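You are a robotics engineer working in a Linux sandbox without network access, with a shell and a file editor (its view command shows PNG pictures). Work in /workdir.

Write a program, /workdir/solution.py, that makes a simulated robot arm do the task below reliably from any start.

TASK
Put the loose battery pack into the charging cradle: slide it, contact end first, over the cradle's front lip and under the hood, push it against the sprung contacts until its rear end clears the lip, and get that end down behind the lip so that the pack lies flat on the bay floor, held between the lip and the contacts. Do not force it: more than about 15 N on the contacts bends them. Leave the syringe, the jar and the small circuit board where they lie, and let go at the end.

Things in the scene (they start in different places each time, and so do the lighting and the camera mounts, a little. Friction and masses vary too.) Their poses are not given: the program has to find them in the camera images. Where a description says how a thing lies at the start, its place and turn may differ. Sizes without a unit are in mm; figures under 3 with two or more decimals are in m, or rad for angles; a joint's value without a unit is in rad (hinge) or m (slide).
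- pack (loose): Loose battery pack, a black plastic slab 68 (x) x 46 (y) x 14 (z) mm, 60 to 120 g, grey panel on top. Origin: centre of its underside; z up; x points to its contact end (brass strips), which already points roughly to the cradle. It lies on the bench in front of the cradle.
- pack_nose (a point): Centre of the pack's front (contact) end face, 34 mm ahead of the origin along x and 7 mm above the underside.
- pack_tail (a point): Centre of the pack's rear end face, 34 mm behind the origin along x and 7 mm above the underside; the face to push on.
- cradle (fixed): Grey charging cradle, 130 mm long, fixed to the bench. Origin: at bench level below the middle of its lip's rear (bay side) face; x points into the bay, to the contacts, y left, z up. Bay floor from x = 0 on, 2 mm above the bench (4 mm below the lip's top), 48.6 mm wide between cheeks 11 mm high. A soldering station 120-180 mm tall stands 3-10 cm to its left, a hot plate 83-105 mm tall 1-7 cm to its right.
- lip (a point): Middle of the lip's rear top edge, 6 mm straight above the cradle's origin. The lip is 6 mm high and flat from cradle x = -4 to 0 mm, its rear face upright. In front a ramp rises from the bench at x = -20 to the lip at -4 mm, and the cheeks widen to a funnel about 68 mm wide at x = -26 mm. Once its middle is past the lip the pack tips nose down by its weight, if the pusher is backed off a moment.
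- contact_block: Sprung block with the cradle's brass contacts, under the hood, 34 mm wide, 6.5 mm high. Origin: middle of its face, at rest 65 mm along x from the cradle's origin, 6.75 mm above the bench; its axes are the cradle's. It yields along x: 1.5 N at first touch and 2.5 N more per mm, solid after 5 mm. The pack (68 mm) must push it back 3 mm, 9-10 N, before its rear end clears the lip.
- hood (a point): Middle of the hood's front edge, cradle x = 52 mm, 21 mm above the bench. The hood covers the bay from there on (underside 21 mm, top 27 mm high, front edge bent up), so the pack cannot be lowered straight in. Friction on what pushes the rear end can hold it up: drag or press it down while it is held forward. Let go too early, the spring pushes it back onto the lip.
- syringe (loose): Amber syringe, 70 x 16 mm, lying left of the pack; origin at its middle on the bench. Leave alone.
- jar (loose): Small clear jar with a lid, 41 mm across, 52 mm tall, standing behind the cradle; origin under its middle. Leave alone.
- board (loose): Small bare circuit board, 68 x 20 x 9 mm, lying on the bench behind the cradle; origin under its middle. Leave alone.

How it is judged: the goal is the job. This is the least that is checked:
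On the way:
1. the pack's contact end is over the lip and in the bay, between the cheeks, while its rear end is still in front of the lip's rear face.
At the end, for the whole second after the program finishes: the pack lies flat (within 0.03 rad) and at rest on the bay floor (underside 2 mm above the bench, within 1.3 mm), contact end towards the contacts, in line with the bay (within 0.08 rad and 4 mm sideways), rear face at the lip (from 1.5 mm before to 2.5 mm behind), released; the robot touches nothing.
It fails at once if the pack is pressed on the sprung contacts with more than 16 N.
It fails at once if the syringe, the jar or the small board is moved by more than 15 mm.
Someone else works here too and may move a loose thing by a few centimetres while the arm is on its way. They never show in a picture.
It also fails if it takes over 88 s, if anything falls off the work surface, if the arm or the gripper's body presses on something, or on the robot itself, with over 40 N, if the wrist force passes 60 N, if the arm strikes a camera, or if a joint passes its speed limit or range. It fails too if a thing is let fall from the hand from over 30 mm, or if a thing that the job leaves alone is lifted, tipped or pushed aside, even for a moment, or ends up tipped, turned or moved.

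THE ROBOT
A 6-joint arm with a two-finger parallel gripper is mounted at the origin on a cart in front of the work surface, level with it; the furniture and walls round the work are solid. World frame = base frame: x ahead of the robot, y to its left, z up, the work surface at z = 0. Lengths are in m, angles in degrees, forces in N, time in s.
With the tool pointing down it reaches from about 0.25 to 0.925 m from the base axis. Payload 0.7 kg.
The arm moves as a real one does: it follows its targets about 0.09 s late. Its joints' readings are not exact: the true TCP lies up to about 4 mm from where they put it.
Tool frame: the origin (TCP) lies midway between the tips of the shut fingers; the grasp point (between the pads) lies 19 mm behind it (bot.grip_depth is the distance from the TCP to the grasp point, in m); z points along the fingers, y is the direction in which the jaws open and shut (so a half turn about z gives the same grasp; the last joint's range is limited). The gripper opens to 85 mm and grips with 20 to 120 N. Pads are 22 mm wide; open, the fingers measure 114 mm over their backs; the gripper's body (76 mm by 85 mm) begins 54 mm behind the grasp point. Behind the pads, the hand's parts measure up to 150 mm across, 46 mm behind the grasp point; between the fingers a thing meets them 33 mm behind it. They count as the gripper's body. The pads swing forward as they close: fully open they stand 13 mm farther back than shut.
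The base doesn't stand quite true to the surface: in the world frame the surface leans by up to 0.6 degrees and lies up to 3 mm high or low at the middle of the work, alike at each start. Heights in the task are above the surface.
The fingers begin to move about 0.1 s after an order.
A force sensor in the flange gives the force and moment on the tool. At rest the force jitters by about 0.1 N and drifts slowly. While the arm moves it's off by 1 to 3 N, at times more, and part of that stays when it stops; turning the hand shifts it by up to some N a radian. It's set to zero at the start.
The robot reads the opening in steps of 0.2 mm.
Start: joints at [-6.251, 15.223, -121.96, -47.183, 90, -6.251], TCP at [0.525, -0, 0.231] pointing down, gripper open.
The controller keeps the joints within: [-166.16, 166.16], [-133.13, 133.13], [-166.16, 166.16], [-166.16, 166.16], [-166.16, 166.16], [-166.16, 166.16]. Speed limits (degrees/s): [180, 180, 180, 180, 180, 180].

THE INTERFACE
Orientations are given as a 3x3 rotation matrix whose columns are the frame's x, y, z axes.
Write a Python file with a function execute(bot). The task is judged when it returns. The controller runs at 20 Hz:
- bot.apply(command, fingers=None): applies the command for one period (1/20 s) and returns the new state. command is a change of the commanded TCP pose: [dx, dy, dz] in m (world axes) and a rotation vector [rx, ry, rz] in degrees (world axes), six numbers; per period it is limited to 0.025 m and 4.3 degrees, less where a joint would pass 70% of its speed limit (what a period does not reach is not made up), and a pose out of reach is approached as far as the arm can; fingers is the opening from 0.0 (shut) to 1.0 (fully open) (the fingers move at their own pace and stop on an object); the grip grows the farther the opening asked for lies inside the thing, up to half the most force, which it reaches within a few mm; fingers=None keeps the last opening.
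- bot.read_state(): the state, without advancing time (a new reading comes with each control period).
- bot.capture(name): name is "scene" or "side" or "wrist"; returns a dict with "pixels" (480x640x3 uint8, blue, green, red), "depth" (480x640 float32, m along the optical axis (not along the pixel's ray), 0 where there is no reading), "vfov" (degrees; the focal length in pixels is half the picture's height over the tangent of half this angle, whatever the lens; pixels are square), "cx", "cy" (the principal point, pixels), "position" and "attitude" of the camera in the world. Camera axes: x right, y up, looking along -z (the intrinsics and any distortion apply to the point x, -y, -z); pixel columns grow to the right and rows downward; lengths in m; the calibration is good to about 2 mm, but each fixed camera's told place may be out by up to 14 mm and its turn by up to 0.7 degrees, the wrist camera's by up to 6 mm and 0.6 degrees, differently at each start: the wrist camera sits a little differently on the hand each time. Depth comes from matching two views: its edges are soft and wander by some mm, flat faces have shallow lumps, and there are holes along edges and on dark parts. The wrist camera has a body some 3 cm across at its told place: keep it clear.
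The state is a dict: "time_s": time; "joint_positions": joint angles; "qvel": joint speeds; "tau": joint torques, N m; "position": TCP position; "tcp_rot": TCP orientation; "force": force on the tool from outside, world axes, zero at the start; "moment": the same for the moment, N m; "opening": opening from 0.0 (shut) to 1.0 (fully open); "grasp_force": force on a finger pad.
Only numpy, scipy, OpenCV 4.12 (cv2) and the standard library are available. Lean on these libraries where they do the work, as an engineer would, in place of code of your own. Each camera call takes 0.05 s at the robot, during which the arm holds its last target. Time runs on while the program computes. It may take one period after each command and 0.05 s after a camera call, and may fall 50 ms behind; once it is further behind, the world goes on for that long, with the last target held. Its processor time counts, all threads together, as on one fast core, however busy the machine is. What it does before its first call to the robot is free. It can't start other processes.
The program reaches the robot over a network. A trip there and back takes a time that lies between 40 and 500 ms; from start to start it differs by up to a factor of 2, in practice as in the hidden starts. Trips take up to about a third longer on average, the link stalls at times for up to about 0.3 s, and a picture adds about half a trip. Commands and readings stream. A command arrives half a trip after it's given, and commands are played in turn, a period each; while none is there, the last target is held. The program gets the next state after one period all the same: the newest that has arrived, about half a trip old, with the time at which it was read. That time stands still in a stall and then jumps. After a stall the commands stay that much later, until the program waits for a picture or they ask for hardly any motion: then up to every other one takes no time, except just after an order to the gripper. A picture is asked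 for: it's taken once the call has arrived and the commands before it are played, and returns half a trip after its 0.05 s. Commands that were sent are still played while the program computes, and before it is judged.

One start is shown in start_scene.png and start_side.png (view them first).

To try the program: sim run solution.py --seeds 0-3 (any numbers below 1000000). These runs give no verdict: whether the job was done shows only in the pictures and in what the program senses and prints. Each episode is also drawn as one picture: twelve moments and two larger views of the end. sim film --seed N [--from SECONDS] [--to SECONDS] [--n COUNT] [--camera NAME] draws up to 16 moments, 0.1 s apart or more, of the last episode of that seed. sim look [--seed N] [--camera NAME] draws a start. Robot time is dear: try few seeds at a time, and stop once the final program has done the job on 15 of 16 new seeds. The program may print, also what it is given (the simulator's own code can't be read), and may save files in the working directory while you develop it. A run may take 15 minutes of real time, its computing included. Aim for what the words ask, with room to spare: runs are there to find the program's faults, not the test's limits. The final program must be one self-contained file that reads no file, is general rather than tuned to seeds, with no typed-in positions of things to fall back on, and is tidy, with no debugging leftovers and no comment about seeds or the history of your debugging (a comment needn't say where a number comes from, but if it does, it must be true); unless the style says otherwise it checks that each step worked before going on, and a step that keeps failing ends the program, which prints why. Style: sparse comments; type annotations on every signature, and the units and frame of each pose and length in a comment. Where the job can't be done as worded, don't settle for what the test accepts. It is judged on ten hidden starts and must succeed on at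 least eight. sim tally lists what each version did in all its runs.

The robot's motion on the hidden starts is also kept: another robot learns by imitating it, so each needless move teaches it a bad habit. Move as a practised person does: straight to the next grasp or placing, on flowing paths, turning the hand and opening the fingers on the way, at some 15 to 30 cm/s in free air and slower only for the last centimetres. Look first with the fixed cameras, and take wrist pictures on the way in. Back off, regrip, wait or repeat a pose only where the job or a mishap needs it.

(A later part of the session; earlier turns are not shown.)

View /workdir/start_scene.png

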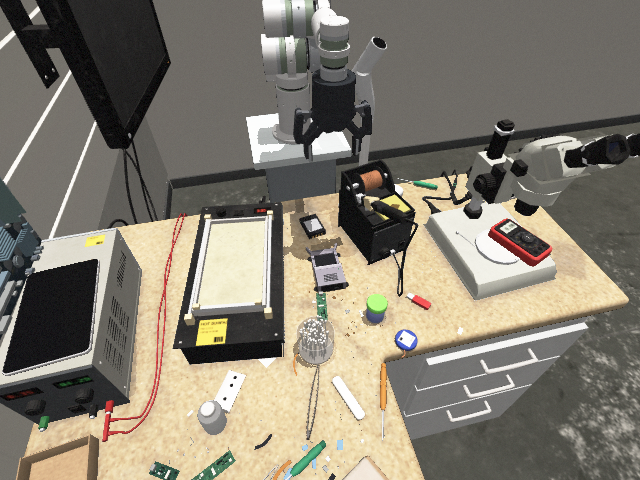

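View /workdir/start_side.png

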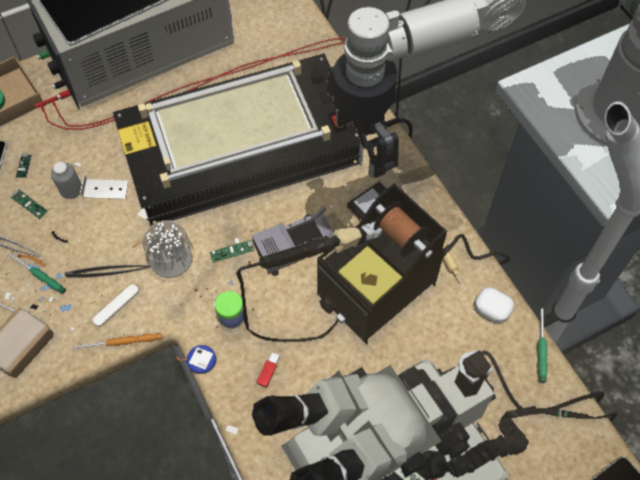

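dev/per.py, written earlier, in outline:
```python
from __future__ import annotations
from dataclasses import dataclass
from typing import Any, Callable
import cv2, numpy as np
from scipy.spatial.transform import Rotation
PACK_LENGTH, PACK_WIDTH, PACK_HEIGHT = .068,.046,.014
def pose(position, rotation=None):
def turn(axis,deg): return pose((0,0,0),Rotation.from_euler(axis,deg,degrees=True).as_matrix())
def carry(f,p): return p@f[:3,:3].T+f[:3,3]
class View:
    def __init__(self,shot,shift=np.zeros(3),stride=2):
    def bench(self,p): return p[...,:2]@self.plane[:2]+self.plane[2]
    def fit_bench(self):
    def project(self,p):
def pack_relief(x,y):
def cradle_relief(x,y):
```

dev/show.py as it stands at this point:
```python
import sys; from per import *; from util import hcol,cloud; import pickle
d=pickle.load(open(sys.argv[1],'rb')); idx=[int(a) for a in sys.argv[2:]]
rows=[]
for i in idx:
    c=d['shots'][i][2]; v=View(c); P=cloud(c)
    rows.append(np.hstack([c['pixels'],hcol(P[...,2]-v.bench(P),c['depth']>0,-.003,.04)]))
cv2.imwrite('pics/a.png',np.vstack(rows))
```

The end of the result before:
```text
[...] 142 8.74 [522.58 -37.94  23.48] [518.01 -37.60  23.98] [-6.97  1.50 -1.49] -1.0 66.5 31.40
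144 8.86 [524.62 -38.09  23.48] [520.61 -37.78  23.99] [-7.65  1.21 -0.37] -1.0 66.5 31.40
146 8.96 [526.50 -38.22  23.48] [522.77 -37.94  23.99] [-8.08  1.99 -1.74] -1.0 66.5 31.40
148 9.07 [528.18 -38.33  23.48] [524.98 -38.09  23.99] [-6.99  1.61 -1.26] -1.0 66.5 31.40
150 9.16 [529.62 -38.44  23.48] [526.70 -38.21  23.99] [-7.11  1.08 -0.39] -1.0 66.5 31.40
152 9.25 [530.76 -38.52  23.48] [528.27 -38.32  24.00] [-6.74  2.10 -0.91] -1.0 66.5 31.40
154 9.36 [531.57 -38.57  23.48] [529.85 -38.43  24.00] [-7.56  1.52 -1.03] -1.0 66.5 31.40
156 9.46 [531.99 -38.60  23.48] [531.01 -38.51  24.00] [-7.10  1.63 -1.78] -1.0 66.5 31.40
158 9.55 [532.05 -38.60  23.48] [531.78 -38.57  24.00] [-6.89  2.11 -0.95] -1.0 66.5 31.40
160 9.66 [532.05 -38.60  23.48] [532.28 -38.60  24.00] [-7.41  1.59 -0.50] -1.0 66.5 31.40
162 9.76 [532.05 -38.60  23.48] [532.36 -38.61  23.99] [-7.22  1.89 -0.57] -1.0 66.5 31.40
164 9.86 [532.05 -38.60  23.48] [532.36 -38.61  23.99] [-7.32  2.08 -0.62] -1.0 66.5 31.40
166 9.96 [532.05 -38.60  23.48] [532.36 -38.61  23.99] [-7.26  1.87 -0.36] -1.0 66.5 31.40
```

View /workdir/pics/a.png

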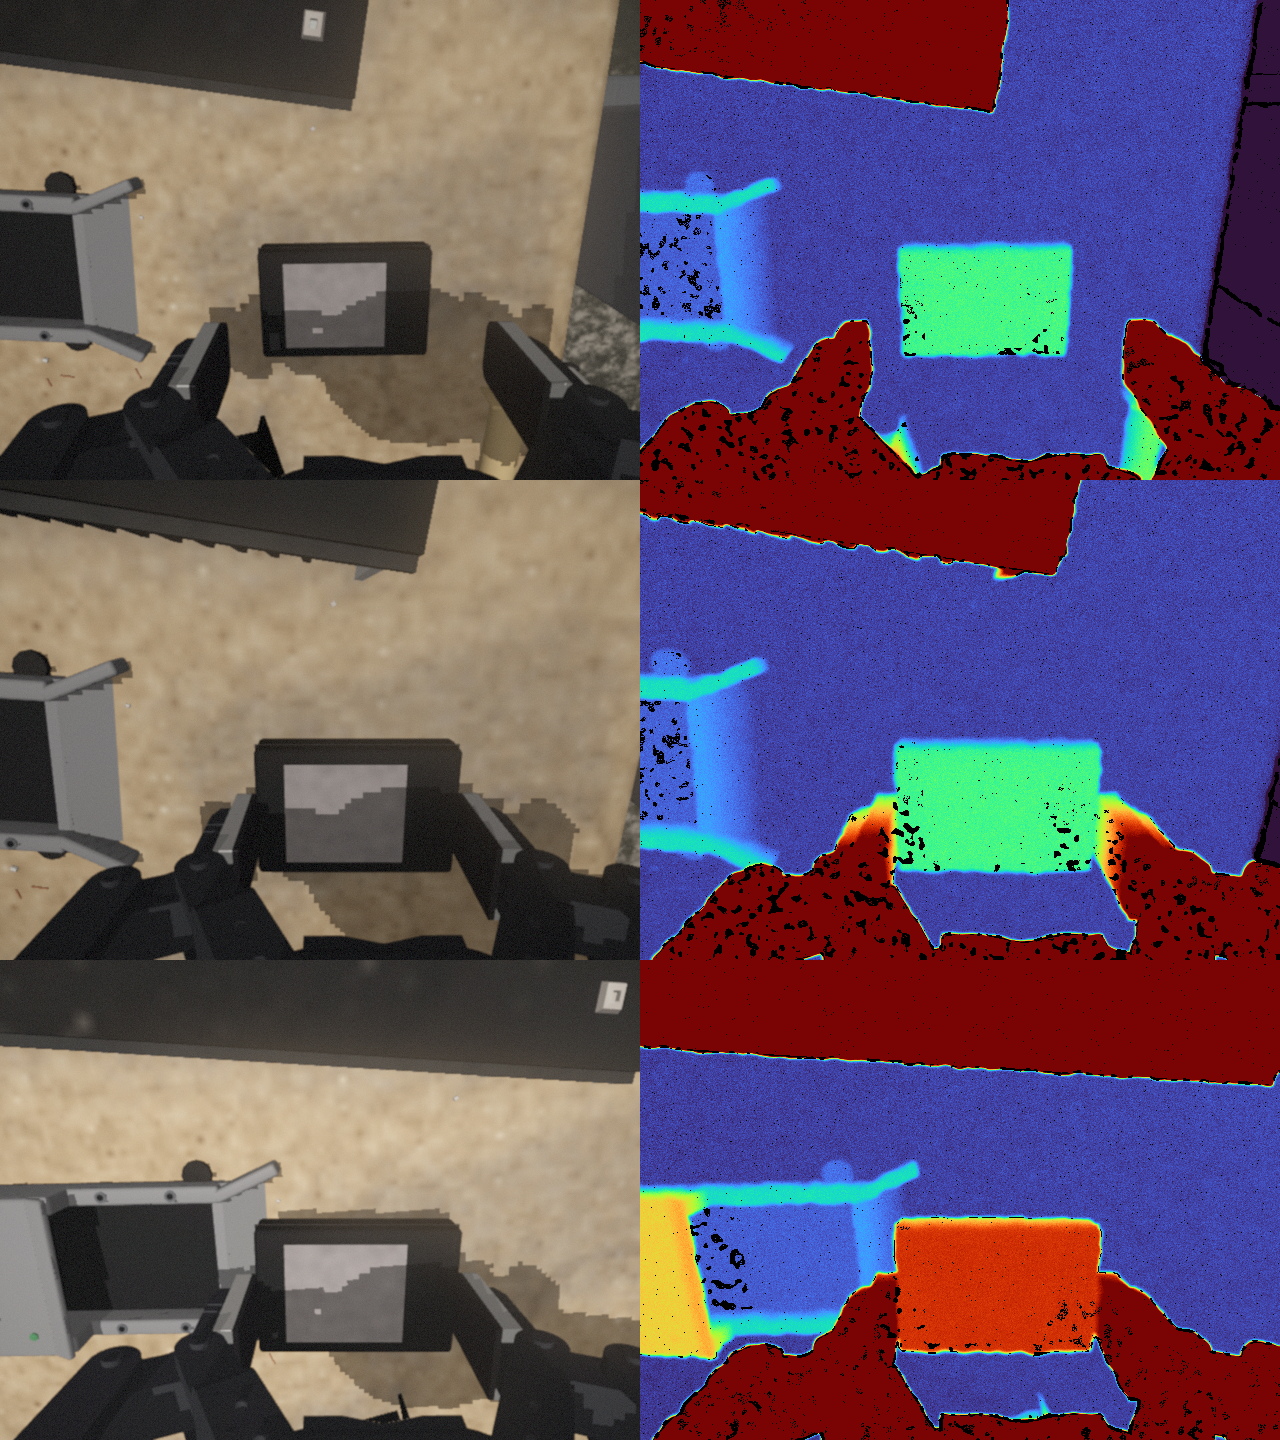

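```bash
cd /workdir; cat > dev/rect.py <<'E'
from per import *; import pickle
def rect(v,F,z,x0,x1,y0,y1,s=8,gain=1.8):
    xs=np.arange(x0,x1,1/s); ys=np.arange(y1,y0,-1/s); X,Y=np.meshgrid(xs,ys)
    P=carry(F,np.stack([X,Y,np.full_like(X,z)],-1)*1e-3); uv=v.project(P).astype(np.float32)
    im=cv2.convertScaleAbs(cv2.remap(v.shot['pixels'],uv[...,0],uv[...,1],cv2.INTER_CUBIC),alpha=gain)
    for x in range(int(np.ceil(x0/10)*10),x1,10): cv2.line(im,(int((x-x0)*s),0),(int((x-x0)*s),12),(0,0,255)); cv2.putText(im,str(x),(int((x-x0)*s),25),0,.4,(0,0,255))
    for y in range(int(np.ceil(y0/10)*10),y1,10): cv2.line(im,(0,int((y1-y)*s)),(12,int((y1-y)*s)),(0,0,255)); cv2.putText(im,str(y),(14,int((y1-y)*s)),0,.4,(0,0,255))
    return im
def frame(v,m):
    F=pose([*m[1],v.bench(m[1])]); n=np.array([-v.plane[0],-v.plane[1],1]); n/=np.linalg.norm(n)
    F[:3,:3]=Rotation.align_vectors([n],[[0,0,1]])[0].as_matrix()
    return F@turn('z',m[2])
if __name__=='__main__':
    d=pickle.load(open('data/e1_1.pkl','rb'))
    v=View(d['shots'][3][2],stride=1); m=match(v,pack_relief,np.array([.45,-.028]),.01,np.arange(-4,5,.5),.0005); print(m,v.plane)
    a=rect(v,frame(v,m),14,-45,45,-40,40)
    v=View(d['shots'][6][2],stride=1); m=match(v,cradle_relief,np.array([.555,-.04]),.01,np.arange(-7,0,.5),.001); print(m,v.plane)
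    F=frame(v,m)
    b=rect(v,F,11,-30,90,-40,40); c=rect(v,F,2,-30,90,-40,40); e=rect(v,F,27,0,90,-40,40)
    cv2.imwrite('pics/a.png',np.vstack([np.hstack([a,b]),np.hstack([e,c])]))
    v=View(d['shots'][7][2],stride=1)
    Q=carry(np.linalg.inv(F),v.points)*1e3
    for x in np.arange(40,66,1.): 
        k=(abs(Q[:,0]-x)<.5)&(abs(Q[:,1]+5)<10); print(x,np.percentile(Q[k,2],[10,50,90]).round(1) if k.any() else None)
E
python3 dev/rect.py
```

View /workdir/pics/a.png

```text
(0.9535818099975586, array([ 0.45 , -0.028]), np.float64(0.5)) [-2.07524029e-05  7.67957020e-03  3.70783601e-03]
(0.29643428325653076, array([ 0.565, -0.04 ]), np.float64(-3.0)) [0.00119884 0.00931173 0.00295793]
40.0 [ 0.8  1.7 77.8]
41.0 [ 0.7  1.4 80.9]
42.0 [ 0.7  1.6 70.1]
43.0 [ 0.6  1.6 59.9]
44.0 [0.6 1.4 2.6]
45.0 [0.8 1.5 2.9]
46.0 [ 1.1 25.1 26.9]
47.0 [ 1.2 25.2 27. ]
48.0 [ 1.1 20.7 26.7]
49.0 [ 0.9 24.7 26.3]
50.0 [ 1.  15.7 25.9]
51.0 [ 1.  13.5 25.5]
52.0 [ 1.  10.2 25.1]
53.0 [ 1.1 22.7 24.7]
54.0 [ 1.1 23.2 24.6]
55.0 [ 1.  23.6 24.7]
56.0 [23.5 24.1 24.9]
57.0 [23.3 24.  24.7]
58.0 [23.1 23.9 24.7]
59.0 [23.4 24.  24.8]
60.0 [23.2 24.  24.6]
61.0 [23.2 23.9 24.5]
62.0 [23.3 23.9 24.7]
63.0 [23.2 23.9 24.7]
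64.0 [23.3 24.  24.7]
65.0 [23.2 23.9 24.6]
```

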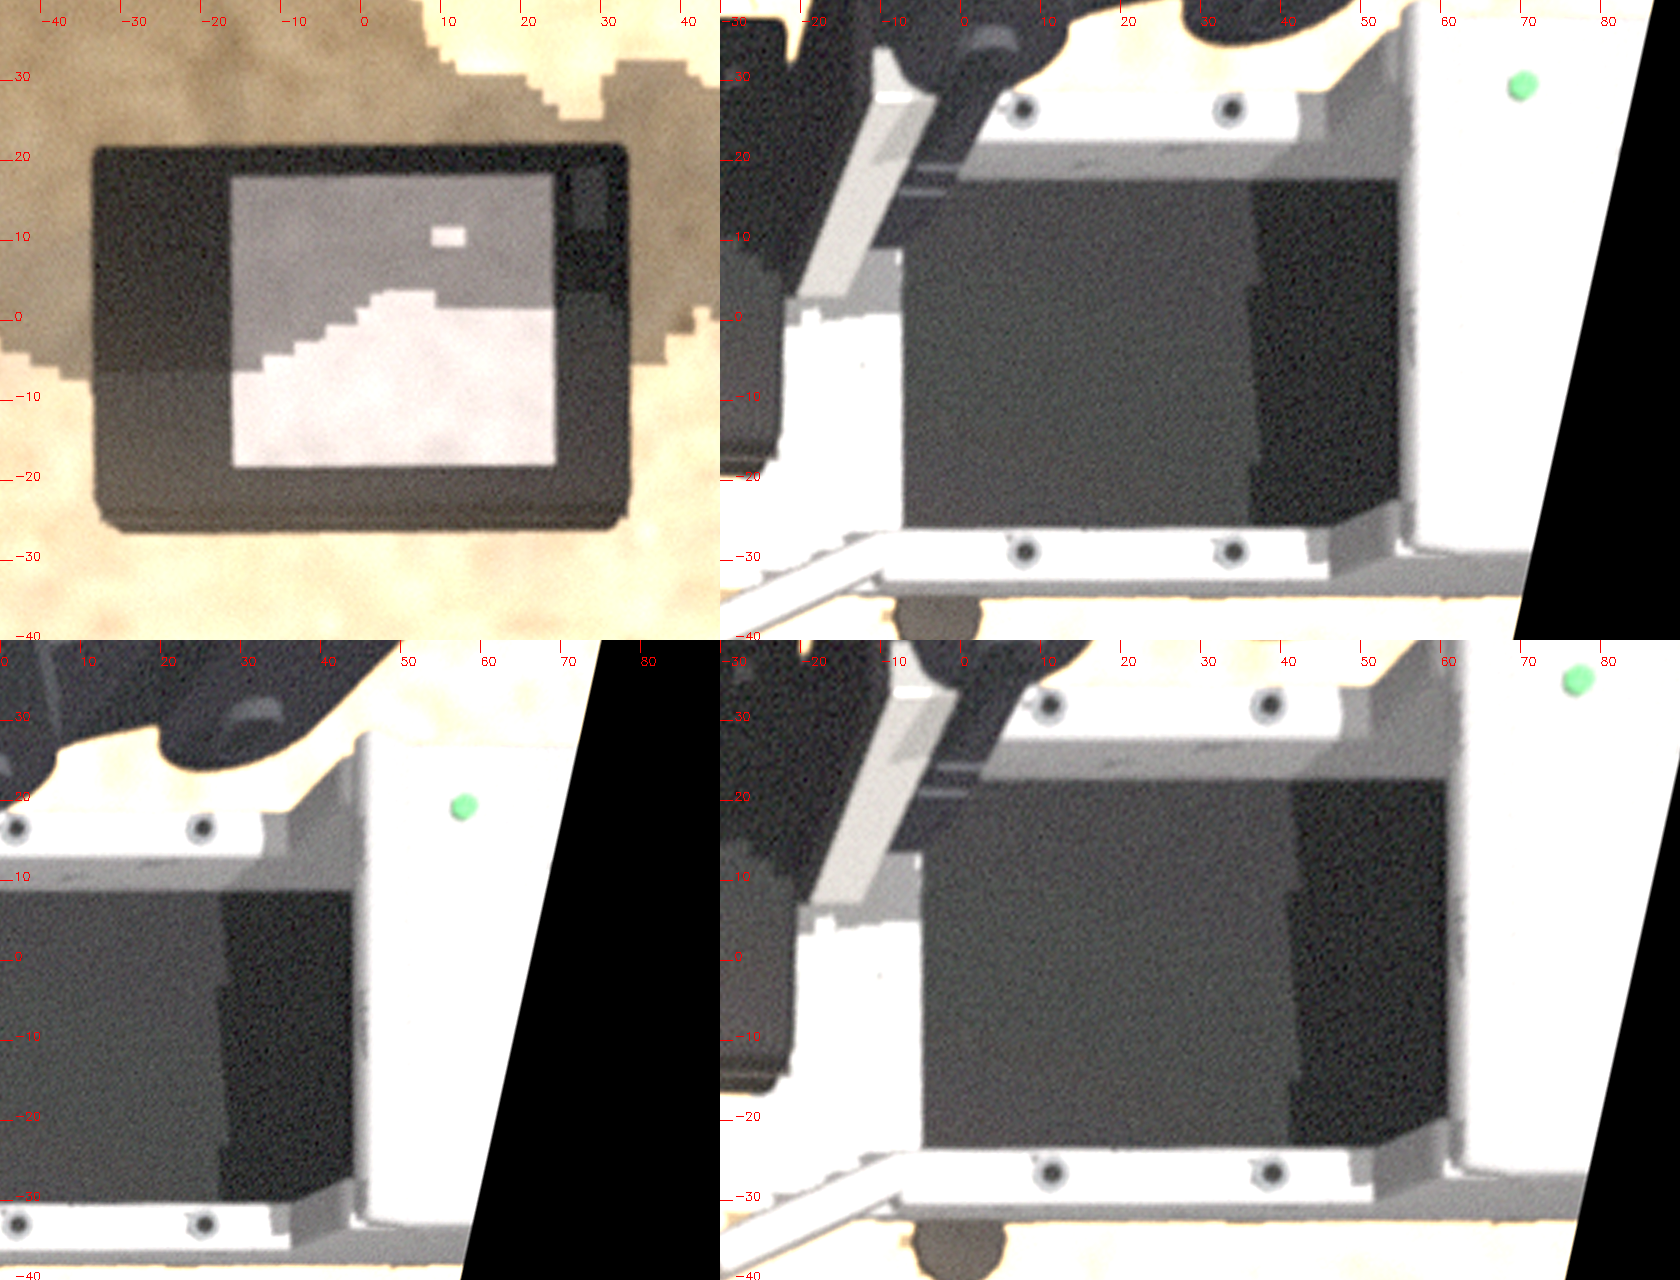

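```bash
cd /workdir; cat > solution.py <<'E'
"""Put the battery pack into its charging cradle.

The lane between the soldering station and the hot plate is narrower than the hand, so the
pack is gripped end to end, carried in over the lip and let go with its middle just past it.
The hand then leans back, which lifts the front finger over the hood, and the rear fingertip
pushes the pack on to the contacts and drags its tail down behind the lip.

Lengths are in m, angles in degrees, forces in N. A pose is a 4x4 matrix from the frame it
names (tool, pack, cradle, camera) to the world, unless its comment says otherwise.
"""
from __future__ import annotations

from collections.abc import Callable, Iterable, Sequence
from itertools import product
from typing import Any

import cv2
import numpy as np
from scipy.interpolate import BPoly
from scipy.ndimage import gaussian_filter1d
from scipy.optimize import least_squares
from scipy.spatial.transform import Rotation, Slerp

cv2.setNumThreads(1)

Array = np.ndarray
Relief = Callable[[Array, Array], Array]

PERIOD = 0.05  # s
TRIES = 3

# Pack frame, m.
PACK_LENGTH, PACK_WIDTH, PACK_HEIGHT = 0.068, 0.046, 0.014
PANEL_REAR, PANEL_FRONT, PANEL_SIDE = -0.016, 0.024, 0.018

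# Cradle frame, m.
BAY_SIDE, FLOOR_TOP, LIP_TOP, CHEEK_TOP, HOOD_FRONT = 0.0243, 0.002, 0.006, 0.011, 0.052
LOOK_X, RELEASE_X = -0.056, 0.0015  # the pack's middle for the last picture and when let go
SLIDE_Z = 0.008  # the pack's underside on its way in over the lip

# Tool frame, m.
FULL_GAP, APPROACH_GAP, GRIP_GAP, RELEASE_GAP = 0.085, 0.080, 0.066, 0.072
PAD_SIDE, PAD_LENGTH = 0.011, 0.0375

GRIP_HEIGHT = 0.007  # m, fingertips above the pack's underside
PUSH_HEIGHT = 0.008  # m, the same while pushing the tail
HOVER = 0.030  # m back along the fingers from the grasp
PUSH_LEAN = 21.0  # degrees
ROOM = 0.010  # m wanted between the hand and anything else
LEAST_ROOM = 0.002  # m

SPRING_RATE = 2500.0  # N/m
SEAT_FORCE = 11.5  # N on the contacts


class Failure(Exception):
    """A step did not work; the message says why."""


# Geometry

def shift(x: float, y: float, z: float) -> Array:
    """Pure translation, m."""
    matrix = np.eye(4)
    matrix[:3, 3] = x, y, z
    return matrix


def pose(position: Array, rotation: Array) -> Array:
    matrix = shift(*position)
    matrix[:3, :3] = rotation
    return matrix


def turn(axis: str, degrees: float) -> Array:
    return pose(np.zeros(3), Rotation.from_euler(axis, degrees, degrees=True).as_matrix())


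def to_world(frame: Array, points: Array) -> Array:
    return points @ frame[:3, :3].T + frame[:3, 3]


def to_frame(frame: Array, points: Array) -> Array:
    return (points - frame[:3, 3]) @ frame[:3, :3]


def heading(frame: Array) -> float:
    """Turn of a frame's x axis about world z, degrees."""
    return float(np.degrees(np.arctan2(frame[1, 0], frame[0, 0])))


def tip_depth(gap: float) -> float:
    """Tool z of the fingertips at a jaw gap, m: the pads swing on links of 57 mm."""
    reach = np.sqrt(0.057**2 - (np.array([gap / 2, 0.0]) - 0.0053)**2)
    return float(reach[0] - reach[1])


def upright(roll: float = 0.0, lean: float = 0.0) -> Array:
    """Tool attitude in the pack's or cradle's frame: jaws along x, camera on the right.

    The wrist is rolled to the right and leant back by the given degrees.
    """
    return turn("x", roll) @ turn("y", -lean) @ turn("z", -90) @ turn("x", 180)


def sweep(start: Array, goal: Array, speed: float, via: Sequence[Array] = (),
          wait: float = 0.0) -> list[Array]:
    """Tool poses, one a period, on a Bezier curve with control points `via` (world, m).

    `speed` is the mean speed in m/s; the hand only turns for the first `wait` seconds.
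    """
    controls = np.array([start[:3, 3], *via, goal[:3, 3]])
    curve = BPoly(controls[:, None], [0, 1])(np.linspace(0, 1, 50))
    along = np.append(0, np.linalg.norm(np.diff(curve, axis=0), axis=1).cumsum())
    ends = Rotation.from_matrix([start[:3, :3], goal[:3, :3]])
    angle = np.degrees((ends[1] * ends[0].inv()).magnitude())
    travel = max(along[-1] / speed, np.sqrt(along[-1] / 0.15), 0.2)
    turning = max(angle / 55, np.sqrt(angle / 60), 0.8 * travel)
    travel = max(travel, turning - wait)
    times = np.arange(1, np.ceil((wait + travel) / PERIOD) + 1) * PERIOD
    shares = np.clip([(times - wait) / travel, times / turning], 0, 1)
    moved, turned = shares**2 * (3 - 2 * shares)
    positions = np.column_stack([np.interp(moved * along[-1], along, axis) for axis in curve.T])
    return [pose(*pair) for pair in zip(positions, Slerp([0, 1], ends)(turned).as_matrix())]


# Seeing

class View:
    """One picture, with its depth as world points (m) and the bench plane through them."""

    def __init__(self, shot: dict[str, Any], camera: Array, stride: int = 2) -> None:
        depth = shot["depth"]
        self.camera = camera
        self.pixels = shot["pixels"]
        self.focal = depth.shape[0] / 2 / np.tan(np.radians(shot["vfov"]) / 2)  # px
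        self.centre = np.array([shot["cx"], shot["cy"]])  # px
        window = np.ones((5, 5), np.uint8)
        step = cv2.dilate(depth, window) - cv2.erode(np.where(depth > 0, depth, 9), window)
        rows, columns = stride * np.array(np.nonzero(depth[::stride, ::stride]))
        rays = np.column_stack([(columns - self.centre[0]) / self.focal,
                                (self.centre[1] - rows) / self.focal, -np.ones(len(rows))])
        self.points = to_world(camera, rays * depth[rows, columns, None])
        self.solid = step[rows, columns] < 0.015  # not smeared across an edge
        self.plane = self._fit_bench()  # z = a x + b y + c
        self.heights = self.points[:, 2] - self.points[:, :2] @ self.plane[:2] - self.plane[2]

    def _fit_bench(self) -> Array:
        points = self.points[::7]
        points = points[(np.abs(points[:, 2]) < 0.03) & (points[:, 0] > 0.25)
                        & (np.hypot(points[:, 0], points[:, 1]) < 0.925)]
        if len(points) < 200:
            raise Failure("the bench is not in view")
        plane = np.array([0, 0, peak(points[:, 2], 0.002)])
        terms = np.column_stack([points[:, :2], np.ones(len(points))])
        for band in (0.005, 0.003, 0.0015, 0.001):
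            near = np.abs(terms @ plane - points[:, 2]) < band
            plane = np.linalg.lstsq(terms[near], points[near, 2], rcond=None)[0]
        return plane

    def on_bench(self, place: Array, yaw: float) -> Array:
        """Pose lying on the bench at world x, y (m), turned by yaw degrees."""
        tilt = Rotation.from_rotvec([self.plane[1], -self.plane[0], 0]).as_matrix()
        return pose(np.append(place, place @ self.plane[:2] + self.plane[2]), tilt) @ turn("z", yaw)

    def project(self, points: Array) -> Array:
        """Pixel column and row of world points (m)."""
        seen = to_frame(self.camera, points)
        return self.centre + self.focal * seen[..., :2] * (1, -1) / -seen[..., 2:]


def peak(values: Array, width: float) -> float:
    """The commonest value, to within about `width`."""
    if len(values) < 10:
        raise Failure("too few depth readings")
    counts, edges = np.histogram(values, np.arange(values.min(), values.max() + width, width / 2))
    centre = edges[np.convolve(counts, np.ones(3), "same").argmax()] + width / 4
    for _ in range(3):
        centre = values[np.abs(values - centre) < width].mean()
    return float(centre)


def camera_error(view: View, tool: Array) -> Array:
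    """How far the wrist camera misplaces the fully open pads, tool frame, m."""
    x, y, z = to_frame(tool, view.points).T
    pad_top = tip_depth(FULL_GAP) - PAD_LENGTH
    on_pad = (np.abs(x) < 0.02) & (np.abs(z - pad_top - 0.019) < 0.012)
    faces = [peak(y[on_pad & (np.abs(y - side * FULL_GAP / 2) < 0.01)], 0.0006) for side in (-1, 1)]
    if abs(faces[1] - faces[0] - FULL_GAP) > 0.003:
        raise Failure("the wrist camera does not see the open fingers")
    behind_face = (y > faces[1] + 0.001) & (y < faces[1] + 0.0055)
    flank = peak(x[on_pad & behind_face], 0.0006)
    on_top = behind_face & (x < flank - 0.002) & (x > flank - 0.02) & (np.abs(z - pad_top) < 0.008)
    return np.array([flank - PAD_SIDE, np.mean(faces), peak(z[on_top], 0.0006) - pad_top])


def pack_relief(x: Array, y: Array) -> Array:
    """Height of the pack and a rim of bench round it at pack x, y (m); NaN elsewhere."""
    outside = np.maximum(np.abs(x) - PACK_LENGTH / 2, np.abs(y) - PACK_WIDTH / 2)
    return np.select([outside < 0, outside < 0.006], [PACK_HEIGHT, 0], np.nan)


def cradle_relief(x: Array, y: Array) -> Array:
    """Height of the cradle and a rim of bench round it at cradle x, y (m); NaN elsewhere."""
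    inner = np.interp(x, [-0.026, -0.004], [0.034, BAY_SIDE])
    outer = np.interp(x, [-0.026, -0.004], [0.038, 0.0305])
    floor = np.interp(x, [-0.020, -0.004, 0, 0.0001], [0, LIP_TOP, LIP_TOP, FLOOR_TOP])
    side = np.abs(y)
    return np.select([(x < -0.032) | (x > 0.112) | (side > 0.042),
                      (x < -0.026) | (x > 0.105) | (side > outer), x > HOOD_FRONT, side > inner],
                     [np.nan, 0, 0.025, CHEEK_TOP], floor)


def match(view: View, relief: Relief, centre: Array, radius: float, yaws: Iterable[float],
          cell: float = 0.002, use: Array | bool = True) -> Array | None:
    """Pose at which a relief fits the picture's heights, or None.

    The search covers `radius` (m) round `centre` (world x, y) and the given yaws (degrees).
    """
    grid_x, grid_y = np.mgrid[-0.12:0.12:cell, -0.12:0.12:cell]
    half = int(np.hypot(grid_x, grid_y)[np.isfinite(relief(grid_x, grid_y))].max() / cell)
    steps = int(radius / cell)
    size = 2 * (steps + half) + 1
    index = np.rint((view.points[:, :2] - centre) / cell).astype(int) + size // 2
    keep = use & ((index >= 0) & (index < size)).all(1) & (np.abs(view.heights - 0.015) < 0.025)
    flat = index[keep] @ (size, 1)
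    count = np.bincount(flat, minlength=size**2)
    heights = np.bincount(flat, view.heights[keep], size**2) / np.maximum(count, 1)
    heights, known = (image.reshape(size, size).astype(np.float32) for image in (heights, count > 0))
    grid_x, grid_y = np.mgrid[-half:half + 1, -half:half + 1] * cell
    best_score, best = 0.7, None
    for yaw in yaws:
        cos, sin = np.cos(np.radians(yaw)), np.sin(np.radians(yaw))
        model = relief(cos * grid_x + sin * grid_y, cos * grid_y - sin * grid_x).astype(np.float32)
        mask = np.isfinite(model).astype(np.float32)
        model = cv2.GaussianBlur(np.nan_to_num(model), (0, 0), 0.7) * mask
        shared, seen, expected = (cv2.matchTemplate(image, kernel, cv2.TM_CCORR) for image, kernel
                                  in ((heights, model), (heights**2, mask), (known, model**2)))
        scores = (2 * shared - seen) / (expected + 0.01 * np.sum(model**2))
        _, score, _, (column, row) = cv2.minMaxLoc(scores)
        if score > best_score:
            best_score = score
            best = view.on_bench(centre + (np.array([row, column]) - steps) * cell, yaw)
    return best


def fit_edges(view: View, frame: Array, edges: Array) -> Array | None:
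    """Refine a pose in its own x, y and yaw on edges in the colour picture, or None.

    Each edge is a start and an end (that frame, m) and is brighter on its left.
    """
    grey = np.log(cv2.cvtColor(view.pixels, cv2.COLOR_BGR2GRAY).astype(np.float32) + 15)
    points = np.linspace(edges[:, 0], edges[:, 1], 30, axis=1).reshape(-1, 3)
    normals = np.cross((0, 0, 1), edges[:, 1] - edges[:, 0]).repeat(30, axis=0)
    normals /= np.linalg.norm(normals, axis=1, keepdims=True)
    terms = np.column_stack([normals[:, :2], np.cross(points, normals)[:, 2]])
    for reach in (0.004, 0.0015):
        offsets = np.arange(-reach, reach, 0.0001)
        pixels = view.project(to_world(frame, points[:, None] + normals[:, None] * offsets[:, None]))
        profiles = cv2.remap(grey, pixels.astype(np.float32), None, cv2.INTER_LINEAR,
                             borderMode=cv2.BORDER_REPLICATE)
        slopes = gaussian_filter1d(profiles, 3, axis=1, order=1, mode="nearest")
        found, clear = offsets[slopes.argmax(1)], slopes.max(1) > 0.008
        move = least_squares(lambda change: (terms @ change - found) * clear / 0.0003, np.zeros(3),
                             jac=lambda _: terms * clear[:, None] / 0.0003,
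                             x_scale=(0.001, 0.001, 0.05), loss="cauchy").x
        frame = frame @ shift(move[0], move[1], 0) @ turn("z", np.degrees(move[2]))
    agree = (clear & (np.abs(terms @ move - found) < 0.0005)).reshape(len(edges), -1).mean(1)
    return frame if np.sort(agree)[-3] > 0.25 else None


def panel_points(view: View, pack: Array) -> Array:
    """What the picture shows of the pack's panel, pack frame, m."""
    points = to_frame(pack, view.points)
    return points[(points[:, 0] > PANEL_REAR) & (points[:, 0] < PANEL_FRONT)
                  & (np.abs(points[:, 1]) < PANEL_SIDE - 0.003)
                  & (np.abs(points[:, 2] - PACK_HEIGHT) < 0.008)]


def fit_pack(view: View, guess: Array) -> Array | None:
    """The pack's pose from its panel, given a guess good to a few mm."""
    top = panel_points(view, guess)
    if len(top) < 30:
        return None
    corners = np.array([[PANEL_REAR, -PANEL_SIDE, PACK_HEIGHT], [PANEL_FRONT, -PANEL_SIDE, PACK_HEIGHT],
                        [PANEL_FRONT, PANEL_SIDE, PACK_HEIGHT], [PANEL_REAR, PANEL_SIDE, PACK_HEIGHT]])
    return fit_edges(view, guess @ shift(0, 0, np.median(top[:, 2]) - PACK_HEIGHT),
                     np.stack([corners, np.roll(corners, -1, axis=0)], axis=1))


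def fit_cradle(view: View, guess: Array) -> Array | None:
    """The cradle's pose from the outline of its dark floor, given a guess good to a few mm."""
    eye_x, eye_y, _ = to_frame(guess, view.camera[:3, 3])
    left = CHEEK_TOP if eye_y > BAY_SIDE else FLOOR_TOP
    right = CHEEK_TOP if eye_y < -BAY_SIDE else FLOOR_TOP
    lip = LIP_TOP if eye_x < 0 else FLOOR_TOP
    return fit_edges(view, guess, np.array([
        [[0.005, BAY_SIDE, left], [0.048, BAY_SIDE, left]],
        [[0.048, -BAY_SIDE, right], [0.002, -BAY_SIDE, right]],
        [[0, -0.02, lip], [0, 0.02, lip]]]))


def find_pack(view: View, near: Array, radius: float) -> Array:
    """The pack's pose on the bench, within `radius` (m) of the pose `near`."""
    rough = match(view, pack_relief, near[:2, 3], radius, heading(near) + np.arange(-42, 43, 6))
    pack = None if rough is None else fit_pack(view, rough)
    if pack is None:
        raise Failure("the pack is not to be seen")
    return pack


def find_cradle(view: View, near: Array, radius: float, use: Array | bool = True) -> Array | None:
    """The cradle's pose, within `radius` (m) of the pose `near`."""
    rough = match(view, cradle_relief, near[:2, 3], radius, heading(near) + np.arange(-6, 7, 3),
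                  use=use)
    return None if rough is None else fit_cradle(view, rough)


# Keeping clear

def obstacles(view: View, pack: Array, ceiling: float) -> Array:
    """The tops of all things but the pack up to `ceiling` above the bench, world points, m."""
    x, y, z = to_frame(pack, view.points).T
    is_pack = (np.abs(x) < PACK_LENGTH / 2 + 0.004) & (np.abs(y) < PACK_WIDTH / 2 + 0.004) & (z < 0.02)
    points = view.points[view.solid & ~is_pack & (view.heights > 0.004) & (view.heights < ceiling)]
    points = points[np.argsort(-points[:, 2])]
    cells = np.rint(points[:, :2] / 0.003).astype(int) @ (10000, 1)
    return points[np.unique(cells, return_index=True)[1]]


def distance(frame: Array, shafts: Array, points: Array) -> float:
    """Least distance (m) from world points to boxes that are endless along the frame's -z.

    A box is its middle x, y, its half sizes along x, y, and its end's z. Being endless, it meets
    a thing's top whenever it meets the thing.
    """
    points = points[np.abs(points[:, :2] - frame[:2, 3]).max(1) < 0.14]
    x, y, z = to_frame(frame, points).T.astype(np.float32)
    mid_x, mid_y, half_x, half_y, end = shafts.T[..., None].astype(np.float32)
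    gaps = (np.abs(x - mid_x) - half_x, np.abs(y - mid_y) - half_y, z - end)
    return float(np.sqrt(sum(np.maximum(gap, 0)**2 for gap in gaps).min(initial=1)))


def hand_room(tool: Array, gap: float, points: Array) -> float:
    """Least distance (m) from the hand, open by `gap` (m), to world points."""
    return distance(tool, np.array([
        [0, gap / 2 + 0.005, PAD_SIDE, 0.005, tip_depth(gap)],  # fingers
        [0, -gap / 2 - 0.005, PAD_SIDE, 0.005, tip_depth(gap)],
        [0, 0, 0.014, 0.054 + gap / 4, -0.055],  # knuckles
        [0, 0, 0.020, 0.055, -0.052],  # inner links
        [0, 0, 0.038, 0.043, -0.073],  # body
        [0.070, -0.015, 0.019, 0.019, -0.125]]), points)  # camera


def pack_room(pack: Array, points: Array) -> float:
    """Least distance (m) from the pack to world points."""
    return distance(pack @ turn("x", 180), np.array([[0, 0, PACK_LENGTH / 2, PACK_WIDTH / 2, 0]]), points)


def squeeze(rooms: Iterable[float]) -> float:
    """Cost of passing things at the given distances (m)."""
    return sum(max(0.0, 1 - room / ROOM)**2 for room in rooms)


def choose_grip(pack: Array, cradle: Array, points: Array) -> Array:
    """Tool pose in the pack's frame: as upright and central as the things round it allow."""
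    tall = points[points[:, 2] > cradle[2, 3] + 0.035]
    placed = cradle @ shift(RELEASE_X, 0, LIP_TOP)
    best_cost, best, best_room = np.inf, np.eye(4), 0.0
    for roll, aside in product((0, 5, -5, 10, -10, 15), (0, -0.007, 0.007)):
        cost = 0.003 * abs(roll) + 2 * abs(aside)
        if cost < best_cost:
            grip = shift(0, aside, GRIP_HEIGHT) @ upright(roll) @ shift(0, 0, -tip_depth(PACK_LENGTH))
            rooms = [hand_room(pack @ grip, APPROACH_GAP, points), hand_room(placed @ grip, RELEASE_GAP, tall),
                     hand_room(cradle @ shift(LOOK_X, 0, SLIDE_Z) @ grip, GRIP_GAP, tall)]
            if cost + squeeze(rooms) < best_cost:
                best_cost, best, best_room = cost + squeeze(rooms), grip, min(rooms)
    if best_room < LEAST_ROOM:
        raise Failure("there is no room for the hand round the pack")
    return best


# Moving

class Arm:
    """Streams tool poses to the robot and keeps its newest state."""

    def __init__(self, bot: Any) -> None:
        self.bot = bot
        self.state = bot.read_state()
        self.target = self.tool  # the last commanded tool pose
        self.camera_error = np.zeros(3)  # tool frame, m
        self.mount = np.eye(4)  # told camera pose in the tool frame

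    @property
    def tool(self) -> Array:
        return pose(self.state["position"], self.state["tcp_rot"])

    @property
    def gap(self) -> float:
        return self.state["opening"] * FULL_GAP

    def step(self, target: Array, gap: float | None = None) -> None:
        spin = Rotation.from_matrix(target[:3, :3] @ self.target[:3, :3].T).as_rotvec(degrees=True)
        self.state = self.bot.apply(np.append(target[:3, 3] - self.target[:3, 3], spin),
                                    None if gap is None else gap / FULL_GAP)
        self.target = target

    def follow(self, path: Sequence[Array], gap: float | None = None, limit: float = np.inf) -> bool:
        """Play tool poses; stop and return False if the force changes by `limit` (N)."""
        before = self.state["force"]
        for target in path:
            self.step(target, gap)
            if np.linalg.norm(self.state["force"] - before) > limit:
                return False
        return True

    def hold_until(self, done: Callable[[], bool], gap: float | None = None, patience: float = 1.5) -> bool:
        deadline = self.state["time_s"] + patience  # s
        while not done() and self.state["time_s"] < deadline:
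            self.step(self.target, gap)
        return done()

    def first_look(self) -> View:
        """Wrist picture at rest with the fingers fully open; it also calibrates the camera."""
        shot = self.bot.capture("wrist")
        told = pose(shot["position"], shot["attitude"])
        self.mount = np.linalg.inv(self.tool) @ told
        self.camera_error = camera_error(View(shot, told, stride=1), self.tool)
        return View(shot, self.tool @ shift(*-self.camera_error) @ self.mount)

    def look(self) -> tuple[View, Array]:
        """Wrist picture and the tool pose at which it was taken."""
        shot = self.bot.capture("wrist")
        self.state = self.bot.read_state()
        tool = pose(shot["position"], shot["attitude"]) @ np.linalg.inv(self.mount)
        return View(shot, tool @ shift(*-self.camera_error) @ self.mount), tool


class Job:
    def __init__(self, bot: Any) -> None:
        self.arm = Arm(bot)
        shot = bot.capture("scene")
        scene = View(shot, pose(shot["position"], shot["attitude"]))
        rough = match(scene, cradle_relief, np.array([0.59, 0.0]), 0.34, range(-30, 31, 6), cell=0.004)
        if rough is None:
            raise Failure("the scene camera does not show the cradle")
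        view = self.arm.first_look()
        cradle = find_cradle(view, rough, 0.04)
        print('cradle', rough[:3,3], None if cradle is None else (cradle[:3,3], heading(cradle)), 'cam', self.arm.camera_error) #DBG
        self.cradle = rough if cradle is None else cradle
        self.pack = find_pack(view, self.cradle @ shift(-0.15, 0, 0), 0.11)
        self.things = obstacles(view, self.pack, self.arm.target[2, 3] - 0.02)  # world points, m
        self.grip = choose_grip(self.pack, self.cradle, self.things)  # tool pose in the pack's frame

    def approach(self) -> None:
        arm = self.arm
        hover = self.pack @ self.grip @ shift(0, 0, -HOVER)
        above = to_world(hover, np.array([0, 0, -0.11]))
        paths = [sweep(arm.target, hover, 0.2, [above], wait) for wait in (0.0, 0.3, 0.6)]
        path = min(paths, key=lambda path: round(squeeze(hand_room(tool, FULL_GAP, self.things) for tool in path[::3]), 1))
        print('pack',self.pack[:3,3],heading(self.pack),'grip',self.grip[:3,3],self.grip[1,2],'path',[p is path for p in paths],min(hand_room(tool, FULL_GAP, self.things) for tool in path[::3])) #DBG
        arm.follow(path, APPROACH_GAP)

    def pick(self) -> None:
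        arm = self.arm
        for _ in range(TRIES):
            view, _ = arm.look()
            self.pack = find_pack(view, self.pack, 0.06)
            self.things = np.vstack([self.things, obstacles(view, self.pack, 0.025)])
            self.grip = choose_grip(self.pack, self.cradle, self.things)
            grasp = self.pack @ self.grip
            hover = grasp @ shift(0, 0, -HOVER)
            print('pack',self.pack[:3,3],heading(self.pack),'grip',self.grip[:3,3],self.grip[1,2],hand_room(grasp,APPROACH_GAP,self.things)) #DBG
            if arm.follow(sweep(arm.target, grasp, 0.07, [hover[:3, 3]] * 2), limit=12):
                arm.hold_until(lambda: arm.state["grasp_force"] > 10, GRIP_GAP)
                if arm.state["grasp_force"] > 10 and abs(arm.gap - PACK_LENGTH) < 0.003:
                    return
            arm.follow(sweep(arm.target, hover, 0.07), APPROACH_GAP)
        raise Failure("the fingers did not get hold of the pack")

    def entry(self) -> tuple[float, float]:
        """Height of the pack's underside before the cradle, and the x from which it may be low.

        Both are in the cradle's frame, m.
        """
        x, y, z = to_frame(self.cradle, self.things).T
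        in_lane = (x > LOOK_X - PACK_LENGTH / 2 - 0.02) & (x < -0.034) & (np.abs(y) < PACK_WIDTH / 2 + 0.008) & (z < 0.03)
        if in_lane.sum() < 3:
            return SLIDE_Z, LOOK_X
        return z[in_lane].max() + ROOM, min(x[in_lane].max() + PACK_LENGTH / 2 + 0.016, RELEASE_X)

    def carry(self) -> None:
        arm = self.arm
        goal = self.cradle @ shift(LOOK_X, 0, self.entry()[0]) @ self.grip
        held = np.linalg.inv(self.grip)

        def cost(path: list[Array]) -> float:
            return round(squeeze(min(hand_room(tool, GRIP_GAP, self.things), pack_room(tool @ held, self.things))
                                 for tool in path[1::2]), 1)

        paths = [sweep(arm.target, goal, 0.17, [arm.target[:3, 3] + (0, 0, lift), goal[:3, 3] + (0, 0, lift - 0.015)])
                 for lift in (0.025, 0.045, 0.065)]
        print('entry',self.entry(),'carry',[cost(p) for p in paths]) #DBG
        arm.follow(min(paths, key=cost))

    def place(self) -> None:
        arm = self.arm
        view, tool = arm.look()
        pack = fit_pack(view, tool @ np.linalg.inv(self.grip))
        if pack is None:
            raise Failure("the pack is not in the hand")
        cradle = find_cradle(view, self.cradle, 0.02, use=to_frame(pack, view.points)[:, 0] > PACK_LENGTH / 2 + 0.022)
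        if cradle is None:
            raise Failure("the cradle's bay is not to be seen")
        height, low_from = self.entry()
        print('in hand',(np.linalg.inv(tool@np.linalg.inv(self.grip))@pack)[:3,3]*1e3, heading(np.linalg.inv(tool@np.linalg.inv(self.grip))@pack),'cradle change',to_frame(self.cradle,cradle[:3,3])*1e3,heading(cradle)-heading(self.cradle)) #DBG
        self.cradle, self.grip = cradle, np.linalg.inv(pack) @ tool
        goal = cradle @ shift(RELEASE_X, 0, LIP_TOP + 0.0003) @ self.grip
        via = [(cradle @ shift(x, 0, z) @ self.grip)[:3, 3] for x, z in
               ((max(low_from, LOOK_X + 0.005), height), (max(low_from, LOOK_X + 0.01), height), (RELEASE_X, SLIDE_Z))]
        if not arm.follow(sweep(arm.target, goal, 0.06, via), limit=12):
            raise Failure("the pack caught on the cradle")
        arm.hold_until(lambda: False, patience=.4); arm.look() #DBG
        if not arm.hold_until(lambda: arm.gap > RELEASE_GAP - 0.002, RELEASE_GAP):
            raise Failure("the fingers did not open")

    def pushing(self, x: float, z: float) -> Array:
        """Tool pose with the rear fingertip's edge at cradle x, z (m)."""
        return self.cradle @ shift(x, 0, z) @ upright(0, PUSH_LEAN) @ shift(0, -RELEASE_GAP / 2, -tip_depth(RELEASE_GAP))

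    def seat(self) -> None:
        arm = self.arm
        arm.hold_until(lambda: False, patience=.3); arm.look() #DBG
        def zz(x): return FLOOR_TOP + (LIP_TOP - FLOOR_TOP) * PACK_LENGTH / (PACK_LENGTH + min(x,0)) + PUSH_HEIGHT
        x0 = RELEASE_X - RELEASE_GAP / 2
        arm.follow(sweep(arm.target, self.pushing(x0, zz(x0)), .05))
        arm.look()
        print('room', hand_room(arm.target, RELEASE_GAP, self.things[self.things[:,2]>.04]))
        arm.follow(sweep(arm.target, self.pushing(-.008, zz(-.008)), .04),limit=8)
        arm.hold_until(lambda: False, patience=.3)
        f=[]
        x=-.008
        while x<.004:
            x+=.0001
            arm.step(self.pushing(x,zz(x))); f.append(-arm.state['force']@self.cradle[:3,0])
            if len(f)>12 and np.mean(f[-3:])-np.mean(f[:12])>10.3: break
        print('x',x)
        arm.hold_until(lambda: False, patience=.6); arm.look()
        z=zz(0)
        for i in range(24):
            z-=.00025; arm.step(self.pushing(x,z))
        arm.hold_until(lambda: False, patience=.6); arm.look()
        arm.follow(sweep(arm.target,self.pushing(-.004,z+.001),.01))
        arm.follow(sweep(arm.target,self.pushing(-.012,.04),.1)); arm.look()


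def execute(bot: Any) -> None:
    try:
        job = Job(bot)
        job.approach()
        job.pick()
        job.carry()
        job.place()
        job.seat()
    except Failure as failure:
        print(f"Stopped: {failure}.")
E
cat > dev/wrap.py <<'E'

_execute=execute
def execute(bot):
    np.set_printoptions(precision=4,suppress=True,linewidth=200)
    bot=Log(bot)
    try: _execute(bot)
    finally: bot.save()
E
cat > dev/offline.py <<'E'
import sys,pickle,time,numpy as np; sys.path.insert(0,'.')
import solution as S
np.set_printoptions(precision=4,suppress=True,linewidth=200)
class Fake:
    def __init__(s,d): s.d=d
    def read_state(s): return s.d['state']
    def capture(s,n): return s.d[n]
    def apply(s,c,f=None): return s.d['state']
for i in range(6):
    d=pickle.load(open(f'data/s{i}.pkl','rb')); t=time.process_time()
    j=S.Job(Fake(d)); t1=time.process_time(); j.approach(); t2=time.process_time()
    j.arm.target=j.pack@j.grip; j.carry(); print(i,len(j.things),t1-t,t2-t1,time.process_time()-t2)
E
export OMP_NUM_THREADS=1 OPENBLAS_NUM_THREADS=1; python3 dev/offline.py
python3 - <<'E'
import pickle,numpy as np, solution as S
np.set_printoptions(precision=2,suppress=True,linewidth=200)
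for f in('e1_1','e1_3'):
    d=pickle.load(open(f'data/{f}.pkl','rb'))
    c=d['shots'][1][2]; st=d['shots'][1][3]; tool=S.pose(st['position'],st['tcp_rot']); told=S.pose(c['position'],c['attitude']); mount=np.linalg.inv(tool)@told
    e=S.camera_error(S.View(c,told,1),tool); print(e*1e3)
    cr=S.shift(.555,-.038,0)
    for i in range(1,8):
        c=d['shots'][i][2]; tool=S.pose(c['position'],c['attitude'])@np.linalg.inv(mount); v=S.View(c,tool@S.shift(*-e)@mount)
        use=True if i<4 else S.to_frame(tool,v.points)[:,1]<-.056
        k=S.find_cradle(v,cr,.02,use)
        if i<4: p=S.find_pack(v,S.shift(.44,-.04,0),.06)
        else: p=S.fit_pack(v,tool@np.linalg.inv(S.shift(0,0,.002)@S.upright()))
        print(i,tool[:3,3]*1e3,None if k is None else (k[:3,3]*1e3,round(S.heading(k),2)),None if p is None else (p[:3,3]*1e3,round(S.heading(p),2),S.to_frame(tool,p[:3,3])*1e3))
E
```

```text
cradle [ 0.538 -0.044  0.014] (array([ 0.5435, -0.0394, -0.0001]), -4.793072208685578) cam [-0.0039  0.003  -0.0026]
[-3.07 -2.9  -1.81]
Traceback (most recent call last):
  File "/workdir/dev/offline.py", line 11, in <module>
    j=S.Job(Fake(d)); t1=time.process_time(); j.approach(); t2=time.process_time()
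  File "/workdir/solution.py", line 452, in __init__
    self.pack = find_pack(view, self.cradle @ shift(-0.15, 0, 0), 0.11)
                ~~~~~~~~~^^^^^^^^^^^^^^^^^^^^^^^^^^^^^^^^^^^^^^^^^^^^^^
  File "/workdir/solution.py", line 308, in find_pack
    raise Failure("the pack is not to be seen")
solution.Failure: the pack is not to be seen
Traceback (most recent call last):
  File "<stdin>", line 12, in <module>
  File "/workdir/solution.py", line 308, in find_pack
    raise Failure("the pack is not to be seen")
solution.Failure: the pack is not to be seen
```

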